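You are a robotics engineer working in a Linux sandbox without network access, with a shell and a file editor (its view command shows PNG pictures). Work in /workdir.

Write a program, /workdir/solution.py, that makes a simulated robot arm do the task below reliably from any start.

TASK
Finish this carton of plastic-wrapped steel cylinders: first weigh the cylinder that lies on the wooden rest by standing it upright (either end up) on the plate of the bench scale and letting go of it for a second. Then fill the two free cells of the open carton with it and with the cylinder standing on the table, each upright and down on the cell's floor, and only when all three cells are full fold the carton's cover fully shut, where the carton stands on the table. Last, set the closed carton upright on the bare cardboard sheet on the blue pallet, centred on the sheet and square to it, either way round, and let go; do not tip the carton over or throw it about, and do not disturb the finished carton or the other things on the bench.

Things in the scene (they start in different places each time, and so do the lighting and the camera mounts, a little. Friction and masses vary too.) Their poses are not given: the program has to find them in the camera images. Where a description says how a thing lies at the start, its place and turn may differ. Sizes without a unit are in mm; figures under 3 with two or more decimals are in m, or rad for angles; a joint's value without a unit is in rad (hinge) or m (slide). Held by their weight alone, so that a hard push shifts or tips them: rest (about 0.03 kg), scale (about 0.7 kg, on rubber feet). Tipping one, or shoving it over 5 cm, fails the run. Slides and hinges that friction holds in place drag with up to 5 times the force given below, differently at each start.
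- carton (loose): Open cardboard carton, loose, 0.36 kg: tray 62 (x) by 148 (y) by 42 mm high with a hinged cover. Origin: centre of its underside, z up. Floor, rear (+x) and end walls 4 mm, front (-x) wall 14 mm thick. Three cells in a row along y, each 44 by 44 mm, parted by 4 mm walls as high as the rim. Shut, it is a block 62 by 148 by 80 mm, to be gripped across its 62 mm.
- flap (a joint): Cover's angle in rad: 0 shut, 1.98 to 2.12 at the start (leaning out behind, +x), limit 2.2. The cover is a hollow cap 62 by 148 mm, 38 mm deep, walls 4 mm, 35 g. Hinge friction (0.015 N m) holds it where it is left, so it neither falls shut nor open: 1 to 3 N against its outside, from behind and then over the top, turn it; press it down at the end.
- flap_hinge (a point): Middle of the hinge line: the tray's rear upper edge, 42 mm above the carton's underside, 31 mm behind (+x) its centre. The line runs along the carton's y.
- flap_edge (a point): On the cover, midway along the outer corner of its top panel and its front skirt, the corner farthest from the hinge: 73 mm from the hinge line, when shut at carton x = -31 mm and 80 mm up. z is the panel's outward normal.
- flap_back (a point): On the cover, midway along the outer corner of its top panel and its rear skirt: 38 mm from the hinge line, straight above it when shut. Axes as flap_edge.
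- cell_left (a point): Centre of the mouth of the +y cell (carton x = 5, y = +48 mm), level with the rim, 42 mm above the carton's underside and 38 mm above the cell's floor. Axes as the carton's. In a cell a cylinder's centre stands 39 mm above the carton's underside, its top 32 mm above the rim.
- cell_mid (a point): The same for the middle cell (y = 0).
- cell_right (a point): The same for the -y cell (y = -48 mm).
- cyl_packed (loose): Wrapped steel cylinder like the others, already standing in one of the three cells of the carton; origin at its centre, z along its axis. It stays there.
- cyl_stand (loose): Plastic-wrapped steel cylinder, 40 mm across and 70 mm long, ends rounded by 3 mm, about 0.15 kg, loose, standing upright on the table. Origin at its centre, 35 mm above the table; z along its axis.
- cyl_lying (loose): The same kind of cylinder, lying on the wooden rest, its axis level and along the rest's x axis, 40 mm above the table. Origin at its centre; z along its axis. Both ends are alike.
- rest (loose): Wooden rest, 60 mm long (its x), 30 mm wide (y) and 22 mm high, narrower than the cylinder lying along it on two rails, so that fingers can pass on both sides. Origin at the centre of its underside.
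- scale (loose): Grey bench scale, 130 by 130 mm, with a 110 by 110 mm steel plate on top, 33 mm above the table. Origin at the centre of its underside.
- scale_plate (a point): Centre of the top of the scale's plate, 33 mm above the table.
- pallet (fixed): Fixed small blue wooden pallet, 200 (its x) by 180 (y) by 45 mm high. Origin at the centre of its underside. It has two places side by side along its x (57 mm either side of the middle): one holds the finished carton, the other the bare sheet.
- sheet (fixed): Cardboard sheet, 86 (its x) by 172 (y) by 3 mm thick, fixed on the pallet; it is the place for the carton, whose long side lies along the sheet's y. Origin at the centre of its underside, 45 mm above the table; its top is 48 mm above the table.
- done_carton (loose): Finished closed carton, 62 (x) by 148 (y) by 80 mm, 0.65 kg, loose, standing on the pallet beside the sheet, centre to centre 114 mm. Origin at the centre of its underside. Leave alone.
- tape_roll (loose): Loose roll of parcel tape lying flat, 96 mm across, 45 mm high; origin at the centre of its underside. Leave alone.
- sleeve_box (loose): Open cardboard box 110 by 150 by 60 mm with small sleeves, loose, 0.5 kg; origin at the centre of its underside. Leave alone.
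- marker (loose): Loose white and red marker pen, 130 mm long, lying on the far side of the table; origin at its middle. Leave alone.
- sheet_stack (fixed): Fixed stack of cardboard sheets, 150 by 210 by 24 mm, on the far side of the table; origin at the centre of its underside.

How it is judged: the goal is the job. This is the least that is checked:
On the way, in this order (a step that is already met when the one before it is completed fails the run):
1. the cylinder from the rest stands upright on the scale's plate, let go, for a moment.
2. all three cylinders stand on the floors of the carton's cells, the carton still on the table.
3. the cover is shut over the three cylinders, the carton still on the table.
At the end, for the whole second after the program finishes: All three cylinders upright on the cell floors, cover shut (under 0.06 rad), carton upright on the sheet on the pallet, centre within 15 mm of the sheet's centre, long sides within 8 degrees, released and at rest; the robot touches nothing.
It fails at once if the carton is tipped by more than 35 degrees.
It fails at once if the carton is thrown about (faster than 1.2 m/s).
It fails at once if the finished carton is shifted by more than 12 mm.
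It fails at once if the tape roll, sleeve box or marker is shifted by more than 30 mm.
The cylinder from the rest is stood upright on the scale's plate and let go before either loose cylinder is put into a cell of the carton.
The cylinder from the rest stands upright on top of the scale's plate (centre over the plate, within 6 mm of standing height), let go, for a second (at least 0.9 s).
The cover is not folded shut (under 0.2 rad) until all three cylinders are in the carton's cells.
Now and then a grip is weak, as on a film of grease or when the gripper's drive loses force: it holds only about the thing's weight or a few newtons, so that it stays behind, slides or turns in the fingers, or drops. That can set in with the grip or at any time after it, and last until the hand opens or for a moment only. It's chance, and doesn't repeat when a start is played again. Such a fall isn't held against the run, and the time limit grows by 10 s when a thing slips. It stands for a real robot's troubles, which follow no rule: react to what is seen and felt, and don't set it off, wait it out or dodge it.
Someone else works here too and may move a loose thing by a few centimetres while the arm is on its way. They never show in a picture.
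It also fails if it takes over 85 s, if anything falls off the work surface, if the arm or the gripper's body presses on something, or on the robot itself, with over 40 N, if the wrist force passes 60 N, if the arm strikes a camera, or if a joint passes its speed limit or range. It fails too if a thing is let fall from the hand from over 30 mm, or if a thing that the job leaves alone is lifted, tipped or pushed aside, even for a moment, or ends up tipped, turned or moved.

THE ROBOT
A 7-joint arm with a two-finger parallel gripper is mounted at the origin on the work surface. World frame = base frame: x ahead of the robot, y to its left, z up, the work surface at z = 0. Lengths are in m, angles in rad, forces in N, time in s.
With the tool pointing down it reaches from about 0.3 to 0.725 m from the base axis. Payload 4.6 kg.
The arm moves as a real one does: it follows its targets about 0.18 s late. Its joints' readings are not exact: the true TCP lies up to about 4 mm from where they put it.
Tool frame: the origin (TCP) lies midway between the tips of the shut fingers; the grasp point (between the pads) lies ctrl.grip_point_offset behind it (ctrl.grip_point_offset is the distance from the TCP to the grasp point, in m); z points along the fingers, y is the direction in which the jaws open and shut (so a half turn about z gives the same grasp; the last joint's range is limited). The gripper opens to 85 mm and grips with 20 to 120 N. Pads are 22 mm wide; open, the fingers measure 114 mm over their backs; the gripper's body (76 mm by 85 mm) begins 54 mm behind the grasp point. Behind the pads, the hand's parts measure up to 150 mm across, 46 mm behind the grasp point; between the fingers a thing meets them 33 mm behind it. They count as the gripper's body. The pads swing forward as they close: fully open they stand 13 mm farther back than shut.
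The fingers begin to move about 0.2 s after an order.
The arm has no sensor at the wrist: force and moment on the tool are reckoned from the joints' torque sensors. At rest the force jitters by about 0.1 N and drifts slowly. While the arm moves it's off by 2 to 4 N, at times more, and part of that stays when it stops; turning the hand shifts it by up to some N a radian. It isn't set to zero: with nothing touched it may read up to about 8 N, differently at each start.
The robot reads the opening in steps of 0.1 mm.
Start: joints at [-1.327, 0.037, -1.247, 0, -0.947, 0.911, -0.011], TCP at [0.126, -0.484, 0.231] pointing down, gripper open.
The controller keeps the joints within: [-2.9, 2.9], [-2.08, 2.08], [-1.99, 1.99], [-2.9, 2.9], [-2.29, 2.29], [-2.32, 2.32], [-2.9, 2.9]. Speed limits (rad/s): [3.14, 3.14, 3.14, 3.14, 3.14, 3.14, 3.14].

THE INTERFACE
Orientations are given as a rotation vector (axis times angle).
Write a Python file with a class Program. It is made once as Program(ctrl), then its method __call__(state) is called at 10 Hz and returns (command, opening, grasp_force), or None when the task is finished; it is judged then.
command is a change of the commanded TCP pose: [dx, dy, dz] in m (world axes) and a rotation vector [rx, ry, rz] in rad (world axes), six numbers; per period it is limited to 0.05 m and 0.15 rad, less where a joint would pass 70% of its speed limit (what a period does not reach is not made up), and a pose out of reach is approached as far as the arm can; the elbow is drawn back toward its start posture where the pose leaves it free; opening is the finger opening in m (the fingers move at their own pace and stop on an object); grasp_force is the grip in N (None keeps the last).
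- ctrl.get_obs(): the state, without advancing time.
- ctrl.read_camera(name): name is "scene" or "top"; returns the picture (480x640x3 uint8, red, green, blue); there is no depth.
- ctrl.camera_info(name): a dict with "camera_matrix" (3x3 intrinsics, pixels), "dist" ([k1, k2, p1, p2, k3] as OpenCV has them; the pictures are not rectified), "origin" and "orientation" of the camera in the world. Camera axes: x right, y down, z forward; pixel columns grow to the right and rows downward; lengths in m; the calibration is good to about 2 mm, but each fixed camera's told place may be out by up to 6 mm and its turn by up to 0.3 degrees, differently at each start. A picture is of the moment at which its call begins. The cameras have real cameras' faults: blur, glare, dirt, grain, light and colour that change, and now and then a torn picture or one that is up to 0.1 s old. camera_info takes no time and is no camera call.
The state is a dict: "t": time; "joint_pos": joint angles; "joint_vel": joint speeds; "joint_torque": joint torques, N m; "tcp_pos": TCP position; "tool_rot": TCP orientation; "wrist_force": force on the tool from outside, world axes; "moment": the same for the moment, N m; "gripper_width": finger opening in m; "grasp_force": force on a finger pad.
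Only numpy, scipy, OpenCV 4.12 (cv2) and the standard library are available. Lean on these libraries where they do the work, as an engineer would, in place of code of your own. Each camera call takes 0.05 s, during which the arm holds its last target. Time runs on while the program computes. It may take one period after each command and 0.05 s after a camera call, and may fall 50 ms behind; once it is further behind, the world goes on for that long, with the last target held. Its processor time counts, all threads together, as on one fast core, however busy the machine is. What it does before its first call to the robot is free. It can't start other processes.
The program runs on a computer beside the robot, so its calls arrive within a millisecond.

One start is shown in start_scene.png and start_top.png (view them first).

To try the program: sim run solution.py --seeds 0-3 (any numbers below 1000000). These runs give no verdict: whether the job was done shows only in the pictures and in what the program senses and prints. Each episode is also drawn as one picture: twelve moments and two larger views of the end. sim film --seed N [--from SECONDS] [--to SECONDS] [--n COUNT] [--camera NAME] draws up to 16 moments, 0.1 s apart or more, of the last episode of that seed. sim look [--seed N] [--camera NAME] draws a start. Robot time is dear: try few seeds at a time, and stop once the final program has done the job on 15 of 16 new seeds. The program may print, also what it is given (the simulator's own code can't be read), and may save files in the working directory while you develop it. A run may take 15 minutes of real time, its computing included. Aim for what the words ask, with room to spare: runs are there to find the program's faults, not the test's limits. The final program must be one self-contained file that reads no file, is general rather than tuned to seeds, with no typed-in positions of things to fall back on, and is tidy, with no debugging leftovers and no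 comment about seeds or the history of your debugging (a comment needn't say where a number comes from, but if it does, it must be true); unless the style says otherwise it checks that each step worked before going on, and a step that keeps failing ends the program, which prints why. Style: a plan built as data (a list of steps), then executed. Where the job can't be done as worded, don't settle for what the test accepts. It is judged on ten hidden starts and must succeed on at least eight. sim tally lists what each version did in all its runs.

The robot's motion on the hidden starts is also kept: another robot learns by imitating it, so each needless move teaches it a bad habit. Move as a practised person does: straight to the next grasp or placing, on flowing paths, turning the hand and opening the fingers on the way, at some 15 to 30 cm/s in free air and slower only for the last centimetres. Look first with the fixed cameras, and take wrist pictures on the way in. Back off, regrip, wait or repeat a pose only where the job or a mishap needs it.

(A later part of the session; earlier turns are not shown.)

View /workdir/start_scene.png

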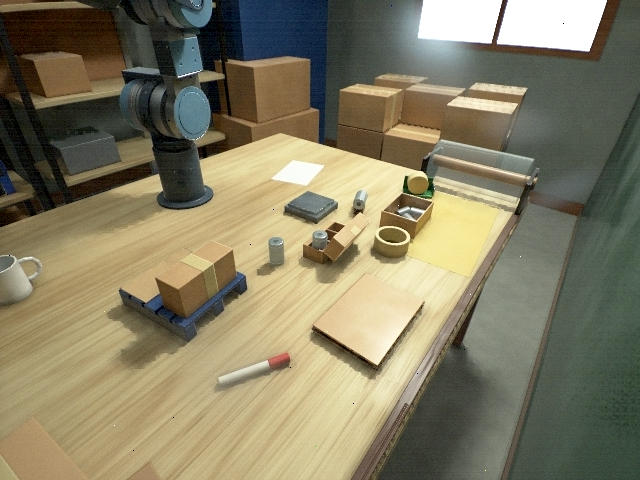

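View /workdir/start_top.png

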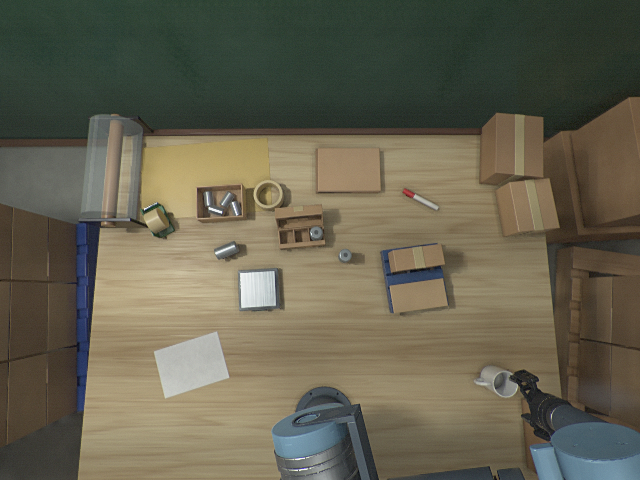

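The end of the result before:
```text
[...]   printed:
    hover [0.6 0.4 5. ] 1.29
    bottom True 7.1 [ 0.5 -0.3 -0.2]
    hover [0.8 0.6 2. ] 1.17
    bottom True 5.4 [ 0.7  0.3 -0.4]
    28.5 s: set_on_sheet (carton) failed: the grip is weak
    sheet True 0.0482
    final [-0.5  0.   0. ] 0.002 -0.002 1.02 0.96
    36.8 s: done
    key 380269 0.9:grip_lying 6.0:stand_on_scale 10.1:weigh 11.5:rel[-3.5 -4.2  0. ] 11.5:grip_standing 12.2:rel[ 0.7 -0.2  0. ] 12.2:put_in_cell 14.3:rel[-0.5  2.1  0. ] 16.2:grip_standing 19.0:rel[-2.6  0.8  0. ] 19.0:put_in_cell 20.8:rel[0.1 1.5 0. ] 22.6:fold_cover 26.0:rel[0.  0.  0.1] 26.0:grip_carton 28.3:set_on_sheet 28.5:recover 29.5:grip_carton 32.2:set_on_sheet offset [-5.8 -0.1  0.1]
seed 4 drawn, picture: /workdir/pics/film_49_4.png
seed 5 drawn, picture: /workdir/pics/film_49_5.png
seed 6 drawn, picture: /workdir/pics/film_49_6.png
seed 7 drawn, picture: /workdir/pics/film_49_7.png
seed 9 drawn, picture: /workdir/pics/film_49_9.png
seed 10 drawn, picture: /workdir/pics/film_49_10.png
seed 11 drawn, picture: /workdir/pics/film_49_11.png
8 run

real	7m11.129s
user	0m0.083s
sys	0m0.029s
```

```bash
cd /workdir; cat > peaks.py <<'E'
import pickle,sys,numpy as np,os
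for key in sys.argv[1:]:
    if os.path.exists(f'logs/{key}.pkl'): S=pickle.load(open(f'logs/{key}.pkl','rb'))['states']
    else:
        f=open(f'logs/{key}.st','rb'); S=[]
        try:
            while 1: S+=pickle.load(f)
        except EOFError: pass
    F=np.array([s[0]['wrist_force'] for s in S]); n=np.linalg.norm(F-np.median(F,0),axis=1)
    print(key,[(round(S[i][0]['t'],1),S[i][3][:9],int(n[i])) for i in range(1,len(S)-1) if n[i]>20 and n[i]>=n[i-1] and n[i]>n[i+1]])
E
python3 peaks.py 374967 383673 380269 410186 384188 371514; python3 show.py 384188 s 28 37 | awk 'NR%2'; python3 show.py 411062 s 9.5 12;  python3 show.py 411062 v 7 12 | grep -v "Cylinder 3"; sim film --seed 5 --from 29 --to 36.4 --n 9; sim film --seed 6 --from 8 --to 13 --n 9
```

View /workdir/pics/t.png

View /workdir/pics/film_49_5.png

```text
374967 [(16.4, 'put_in_ce', 49), (19.6, 'grip_stan', 25), (23.3, 'put_in_ce', 36), (27.0, 'grip_cart', 23), (29.2, 'grip_cart', 23), (32.5, 'set_on_sh', 22)]
383673 [(10.2, 'stand_on_', 41), (23.0, 'put_in_ce', 31), (26.7, 'grip_cart', 24), (28.9, 'grip_cart', 23), (32.2, 'set_on_sh', 32)]
380269 [(15.9, 'put_in_ce', 40), (18.9, 'grip_stan', 21), (22.3, 'put_in_ce', 37), (28.3, 'set_on_sh', 21), (32.1, 'grip_cart', 20), (35.8, 'set_on_sh', 29)]
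410186 [(10.3, 'stand_on_', 20), (16.2, 'put_in_ce', 31), (19.5, 'grip_stan', 20), (29.0, 'grip_cart', 25), (31.3, 'grip_cart', 26), (35.4, 'set_on_sh', 32)]
384188 [(10.9, 'stand_on_', 23), (17.2, 'put_in_ce', 30), (24.0, 'put_in_ce', 45), (29.9, 'set_on_sh', 22), (33.6, 'set_on_sh', 37)]
371514 [(16.6, 'put_in_ce', 27), (23.1, 'put_in_ce', 29), (26.9, 'grip_cart', 25), (29.1, 'grip_cart', 24), (32.5, 'set_on_sh', 27)]
28.02 grip_cart [540.5  17.2 107.5  -2.9   0. ] [ 6.  -0.6 -0.3] [-0.3 -1.4 -0.7] [-5.3  3.1] 28.3 0
28.22 grip_cart [545.4  16.9 107.5  -2.9   0. ] [ 1.2 -0.2 -0.3] [-0.4 -2.  -1.2] [-7.5  3.7] 58.1 0
28.47 grip_cart [546.4  16.5 107.3  -2.9   0. ] [ -0.2  -0.7 -14.7] [-0.8 -1.4 -0.2] [-4.4  2.4] 85.0 0
28.67 grip_cart [546.8  15.9  99.   -2.8   0. ] [ -0.6  -0.2 -22.4] [ 0.1 -1.4  1.6] [-2.8 -3.2] 85.0 0
28.92 grip_cart [546.3  15.6  81.6  -2.8   0. ] [ -0.1   0.2 -23.4] [ 0.6 -0.7  1.1] [-0.9 -3.1] 85.0 0
29.12 grip_cart [546.2  15.6  64.6  -2.7   0. ] [ -0.1   0.2 -17.4] [ 0.8 -1.2  0.5] [-3.  -3.7] 85.0 0
29.32 grip_cart [546.1  15.6  51.6  -2.7   0. ] [ 0.1  0.2 -4.4] [ 0.6 -1.4  0.7] [-3.3 -3.6] 85.0 0
29.52 grip_cart [546.2  15.6  48.2  -2.7   0. ] [-0.1  0.2 -1. ] [ 0.6 -2.2  0.9] [-5.6 -3.6] 85.0 0
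29.72 grip_cart [546.3  15.6  47.6  -2.7   0. ] [-0.1  0.2 -0.4] [-0.1 -2.2  1.6] [-5.  -2.2] 72.8 0
29.92 set_on_sh [546.2  15.6  47.6  -2.7   0. ] [0.  0.2 3.1] [-7.6 -2.2 20.1] [-5.4  8.7] 61.3 63
30.12 set_on_sh [545.9  15.6  48.6  -2.7   0. ] [ 0.3  0.2 29.1] [ 0.4 -1.7 -7.6] [-5.3 -0.7] 61.2 69
30.32 set_on_sh [545.9  15.6  67.3  -2.7   0. ] [-4.4 -3.9 31.1] [  0.5  -1.7 -10.4] [-8.  3.] 61.2 70
30.52 set_on_sh [543.4  12.6  91.   -2.7   0. ] [-28.7 -24.6  21.2] [  1.2   0.2 -10.1] [-3.  -0.5] 61.2 70
30.72 set_on_sh [524.3  -4.5 108.1  -2.4   0. ] [-42.1 -36.1  10.7] [ 3.  -0.  -9.4] [-3.4 -3.9] 61.2 70
30.92 set_on_sh [494.5 -31.  117.6  -1.7   0. ] [-44.9 -38.3   4.7] [ 2.3 -1.2 -8.7] [-5.6 -4.8] 61.2 70
31.17 set_on_sh [457.2 -63.6 122.9  -0.3   0. ] [-43.1 -40.7   2.2] [ 2.  -0.5 -7.7] [-2.  -5.7] 61.2 70
31.37 set_on_sh [427.8 -92.3 125.6   1.2   0. ] [-39.6 -46.6   2.3] [ 2.2 -0.8 -8.1] [-2.6 -5.6] 61.2 70
31.62 set_on_sh [ 394.8 -131.7  128.6    3.2    0. ] [-27.2 -52.3   2.6] [-0.1  0.2 -9. ] [-1.4  1.5] 61.2 70
31.82 set_on_sh [ 376.3 -167.7  130.8    4.9    0.1] [-14.4 -59.1   3.5] [ 2.4 -0.2 -8.2] [-0.8 -6.9] 61.2 70
32.07 set_on_sh [ 363.9 -216.7  134.3    6.7    0. ] [  4.7 -59.9   2.3] [-0.2  0.4 -7.8] [ 0.6 -0.3] 61.2 70
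32.27 set_on_sh [ 366.6 -257.2  136.8    7.9    0. ] [  8.8 -61.   -5.2] [ 0.8  0.3 -8.5] [-1.1 -0.5] 61.2 70
32.52 set_on_sh [ 373.8 -307.5  133.4    8.9    0.1] [  4.3 -27.7 -19.5] [ 1.  -0.9 -6.2] [-0.4 -4.5] 61.2 70
32.77 set_on_sh [ 376.9 -330.6  118.5    9.1   -0. ] [  1.3  -4.7 -16.1] [ 0.1 -2.5 -8.5] [-7.1  0.9] 61.2 70
32.97 set_on_sh [ 378.4 -334.8  108.     9.2    0.1] [ -0.2  -0.4 -11.4] [ 0.3 -0.8 -6.4] [-0.4 -2.5] 61.2 70
33.17 set_on_sh [ 378.5 -335.3   99.7    9.2    0.1] [-0.3  0.1 -5.4] [ 3.  -2.  -2.2] [ -4.5 -10. ] 61.2 69
33.37 set_on_sh [ 378.5 -335.5   96.     9.2    0.1] [-0.4  0.3 -4.2] [ 1.6 -1.  -0. ] [-3.2 -2.8] 61.2 69
33.57 set_on_sh [ 378.7 -335.6   95.5    9.2    0.1] [-0.   0.   0.7] [-7.1  7.7 34.6] [12.1  5.8] 61.2 73
33.77 set_on_sh [ 378.8 -335.7   95.7    9.2    0.1] [-0.1  0.1  0.5] [-2.1  1.3  9.1] [ 0.  -0.9] 61.2 70
33.97 set_on_sh [ 378.5 -335.9   96.1    9.2    0.1] [ 0.1  0.3 14.2] [ 1.  -1.   0.7] [-2.  -4.4] 80.0 0
34.17 set_on_sh [ 378.5 -335.9  105.5    9.2    0.1] [ 0.1  0.3 41.8] [ 0.6 -2.2 -1.9] [-8.8 -0.3] 80.0 0
34.37 set_on_sh [ 378.9 -336.2  134.5    9.2    0.2] [-0.3  0.6 30.8] [ 0.  -2.  -2.7] [-10.2   3.9] 80.0 0
34.57 recover [ 379.  -336.1  158.5    9.2    0.2] [0. 0. 0.] [ 0.9 -1.7 -1.5] [-8.3  0.2] 80.0 0
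34.87 recover [ 378.6 -335.8  163.2    9.2    0.2] [ 0.4 -0.4  4.7] [ 0.5 -2.1 -0.6] [-6.8 -1.3] 80.0 0
35.07 fold_cove [ 379.  -336.2  164.8    9.2    0.2] [3.1 1.  2.1] [-0.3 -1.8 -0.6] [-6.2  1.4] 80.0 0
35.84 fold_cove [ 381.8 -335.2  166.9    9.2   -0. ] [ 37.7  11.5 -14.3] [-0.9 -2.3  0. ] [-6.9  1.9] 67.5 0
9.59 stand_on_ [323.4 342.7  84.6   7.5 -52.1] [-0.3  0.2 -6.7] [0.5 2.  2.2] [-1.3  4.9] 38.5 40
9.69 stand_on_ [323.3 342.7  81.9   7.5 -52.1] [-0.3  0.2 -5.8] [-1.   1.8  2.4] [-1.1  5.3] 38.5 40
9.79 stand_on_ [323.3 342.7  79.8   7.5 -52.1] [-0.2  0.2 -5.5] [-0.7  1.4  2.2] [-1.5  4.9] 38.5 40
9.89 stand_on_ [323.2 342.7  77.8   7.5 -52.1] [-0.1  0.2 -5.3] [-1.   2.1  2.1] [-1.6  4.8] 38.5 40
9.99 stand_on_ [323.2 342.7  75.9   7.5 -52.1] [-0.1  0.2 -5.3] [-0.4  3.1  2.1] [-1.5  4.7] 38.5 40
10.09 stand_on_ [322.8 343.3  75.2   7.5 -52.2] [0.  0.  0.6] [-0.1 -0.7 23.9] [26.4  6.8] 38.5 41
10.19 stand_on_ [322.7 344.   75.1   7.6 -52.4] [ 0.1 -0.8  0.7] [ 0.2 -3.2 28.6] [32.4  7.9] 38.5 42
10.29 stand_on_ [322.8 344.   75.3   7.5 -52.4] [ 0.1 -0.7  0.5] [ 0.3 -0.4 11.7] [10.7  4.6] 38.5 41
10.39 stand_on_ [322.6 343.7  75.4   7.5 -52.3] [ 0.2 -0.5  0.3] [-0.5  1.1  4.5] [2.2 4.1] 38.5 40
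10.49 weigh [322.4 343.4  75.5   7.5 -52.3] [0.5 0.  0.7] [-0.2  1.6  3.3] [0.2 4.9] 51.7 0
10.59 weigh [322.7 343.2  75.8   7.5 -52.2] [0.  0.7 1.4] [-1.   1.5  3. ] [-0.2  4.4] 66.2 0
10.69 weigh [323.  343.3  76.3   7.4 -51.6] [-0.4  1.4  2.8] [-2.2  1.7  2.9] [-0.2  4.4] 79.8 0
10.79 weigh [322.8 343.8  76.9   7.4 -50.1] [-0.3  2.   4.8] [-0.8  1.8  2.1] [-1.4  3.1] 85.0 0
10.89 weigh [322.  344.6  77.7   7.3 -47.1] [0.4 2.4 6.9] [-0.7  0.5  0.7] [-3.6  0.8] 85.0 0
10.99 weigh [320.  345.4  78.5   7.3 -42.7] [2.1 2.9 9.1] [0.8 1.4 1. ] [-2.5  0.8] 85.0 0
11.09 weigh [317.4 345.7  79.4   7.3 -37.1] [ 4.5  3.8 11.2] [-0.1  1.8  1. ] [-1.7  1. ] 85.0 0
11.19 weigh [316.7 345.6  80.8   7.  -31. ] [ 5.1  5.2 12.7] [2.  1.6 0.4] [-1.6 -1.1] 85.0 0
11.29 weigh [316.5 345.8  83.5   6.8 -24.7] [ 5.2  6.2 12.7] [-0.5  1.2  0.4] [-1.4  0.2] 85.0 0
11.39 weigh [317.3 346.3  86.8   6.4 -18.5] [ 4.3  6.6 11.5] [-1.5  1.5  0.1] [-0.6  1.1] 85.0 0
11.49 weigh [318.8 347.2  90.5   6.  -12.6] [2.6 6.1 9. ] [-1.3  1.3 -0.8] [-1.4 -0.5] 85.0 0
11.59 weigh [320.4 348.8  94.1   5.5  -7.6] [1.  4.8 5.8] [-0.8  1.  -0.1] [0.1 0.4] 85.0 0
11.69 weigh [321.4 350.5  97.    5.2  -4. ] [0.  3.1 3. ] [-1.   1.4 -0.3] [1.  0.8] 85.0 0
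11.79 weigh [321.8 351.8  98.9   5.   -1.8] [-0.3  1.8  1.1] [-0.5  0.1 -1.1] [-1.5 -1.2] 85.0 0
11.89 recover [321.6 352.6  99.8   4.9  -0.7] [0. 0. 0.] [-1.5  1.2 -1. ] [0.4 0.6] 85.0 0
7.59 scene Scale 3 [321.6 350.9   0.    6.3   0.    0. ] [-0.2 -1.5  0.   1.3  0.   0. ] 1.02 seen 0.92
7.59 scene Scale 3 [321.8 350.4   0.    7.    0.    0. ] [ 0.  -2.   0.   2.1  0.   0. ] 1.01 seen 0.92
7.59 scene Scale 3 [321.2 350.9   0.    6.5   0.    0. ] [-0.6  0.5  0.  -0.5  0.   0. ] 1.03 seen 0.92
7.59 scene Cylinder 2 [411.1 282.2 106.8  37.7  64.4   0. ] [1.5 6.5 0.  0.  0.  0. ] 0.57 seen 0.75
7.59 scene Cylinder 2 [401.5 294.4 120.3  37.7 -11.9   0. ] [3.7 3.2 0.  0.  0.  0. ] 0.67 seen 0.51
8.04 scene Scale 3 [322.6 351.1   0.    5.4   0.    0. ] [ 0.7 -1.2  0.   0.4  0.   0. ] 1.07 seen 0.95
8.04 scene Cylinder 2 [377.7 300.9 111.8  26.9  40.6   0. ] [-1.7  0.7  0.   0.   0.   0. ] 0.51 seen 0.62
8.04 scene Cylinder 2 [378.7 302.8 123.8  26.9  -1.3   0. ] [ 1.7 -2.2  0.   0.   0.   0. ] 0.54 seen 0.36
8.49 scene Scale 3 [323.7 351.6   0.    5.8   0.    0. ] [ 1.9 -0.7  0.   0.9  0.   0. ] 1.11 seen 0.97
8.49 scene Cylinder 2 [348.2 326.8 114.9  15.9  16.8   0. ] [-1.5  0.5  0.   0.   0.   0. ] 0.54 seen 0.39
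8.49 top Cylinder 2 [346.4 328.5 114.9  15.9  16.8   0. ] [-3.2  2.2  0.   0.   0.   0. ] 0.55 seen 0.39
8.49 top Cylinder 2 [351.7 321.5 122.9  15.9   2.9   0. ] [0.5 0.5 0.  0.  0.  0. ] 0.47 seen 0.36
8.69 scene Scale 3 [323.8 351.4   0.    6.3   0.    0. ] [ 2.  -1.   0.   1.3  0.   0. ] 1.12 seen 1.00
8.69 scene Cylinder 2 [337.2 342.3 115.9  11.8   8.6   0. ] [-3.2  4.7  0.   0.   0.   0. ] 0.72 seen 0.34
8.69 top Cylinder 2 [339.  339.3 115.9  11.8   8.6   0. ] [-1.5  1.7  0.   0.   0.   0. ] 0.47 seen 0.41
8.69 top Cylinder 2 [344.6 330.  123.4  11.8  -6.4   0. ] [ 2.7 -1.2  0.   0.   0.   0. ] 0.61 seen 0.29
8.89 scene Scale 3 [324.8 351.8   0.    6.7   0.    0. ] [ 3.  -0.6  0.   1.7  0.   0. ] 1.12 seen 1.00
8.89 scene Cylinder 2 [327.5 348.7 113.3   9.6   4.    0. ] [-4.5  4.   0.   0.   0.   0. ] 0.73 seen 0.32
8.89 top Cylinder 2 [329.  346.2 113.3   9.6   4.    0. ] [-3.   1.5  0.   0.   0.   0. ] 0.61 seen 0.43
8.89 top Cylinder 2 [334.2 324.8 126.8   9.6 -47.5   0. ] [-1.  -1.2  0.   0.   0.   0. ] 0.50 seen 0.21
9.09 scene Scale 3 [324.3 351.1   0.    5.8   0.    0. ] [ 2.5 -1.2  0.   0.9  0.   0. ] 1.00 seen 1.00
9.09 scene Scale 3 [323.8 350.4   0.    7.    0.    0. ] [ 2.  -2.   0.   2.1  0.   0. ] 0.99 seen 1.00
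9.09 scene Scale 3 [324.6 351.    0.    6.    0.    0. ] [ 0.7  0.6  0.  -1.1  0.   0. ] 1.01 seen 1.00
9.09 scene Cylinder 2 [318.5 356.5 106.8   8.3   1.1   0. ] [-6.   5.7  0.   0.   0.   0. ] 0.56 seen 0.30
9.09 top Cylinder 2 [322.2 351.  106.8   8.3   1.1   0. ] [-2.2  0.2  0.   0.   0.   0. ] 0.61 seen 0.46
9.09 top Cylinder 2 [324.2 345.8 120.3   8.3 -61.2   0. ] [-1.  0.  0.  0.  0.  0.] 0.49 seen 0.34
11.89 scene Cylinder 2 [319.4 351.1  68.    0.    0.    0. ] [-2.  -2.5  0.   0.   0.   0. ] 0.61 seen 1.00
11.89 scene Cylinder 2 [319.4 349.6  68.    0.    0.    0. ] [-2. -4.  0.  0.  0.  0.] 0.60 seen 1.00
11.89 scene Cylinder 2 [319.8 350.4  68.    0.    0.    0. ] [-2. -2.  0.  0.  0.  0.] 0.61 seen 1.00
11.89 scene Cylinder 2 [437.6  13.8  39.    4.8   0.    0. ] [ 3. -2.  0.  0.  0.  0.] 0.17 seen 0.63
11.89 scene Cylinder 2 [432.6  23.8  77.    0.    0.    0. ] [-2.  8.  0.  0.  0.  0.] 0.23 seen 1.00
11.89 scene Cylinder 2 [433.6  66.6  39.    4.8   0.    0. ] [3. 3. 0. 0. 0. 0.] 0.18 seen 0.60
11.89 scene Cylinder 2 [428.6  53.6  77.    0.    0.    0. ] [ -2. -10.   0.   0.   0.   0.] 0.17 seen 1.00
11.89 scene Cylinder 2 [19.4 87.6 35.   0.   0.   0. ] [-2. 14.  0.  0.  0.  0.] 0.41 seen 1.00
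11.89 scene Cylinder 2 [319.4 350.8  68.    0.    0.    0. ] [-0.4  0.4  0.   0.   0.   0. ] 0.62 seen 1.00
11.89 scene Cylinder 2 [319.4 350.9  68.    0.    0.    0. ] [0.  1.4 0.  0.  0.  0. ] 0.62 seen 1.00
picture: /workdir/pics/part_3_5.png
picture: /workdir/pics/part_4_6.png
```

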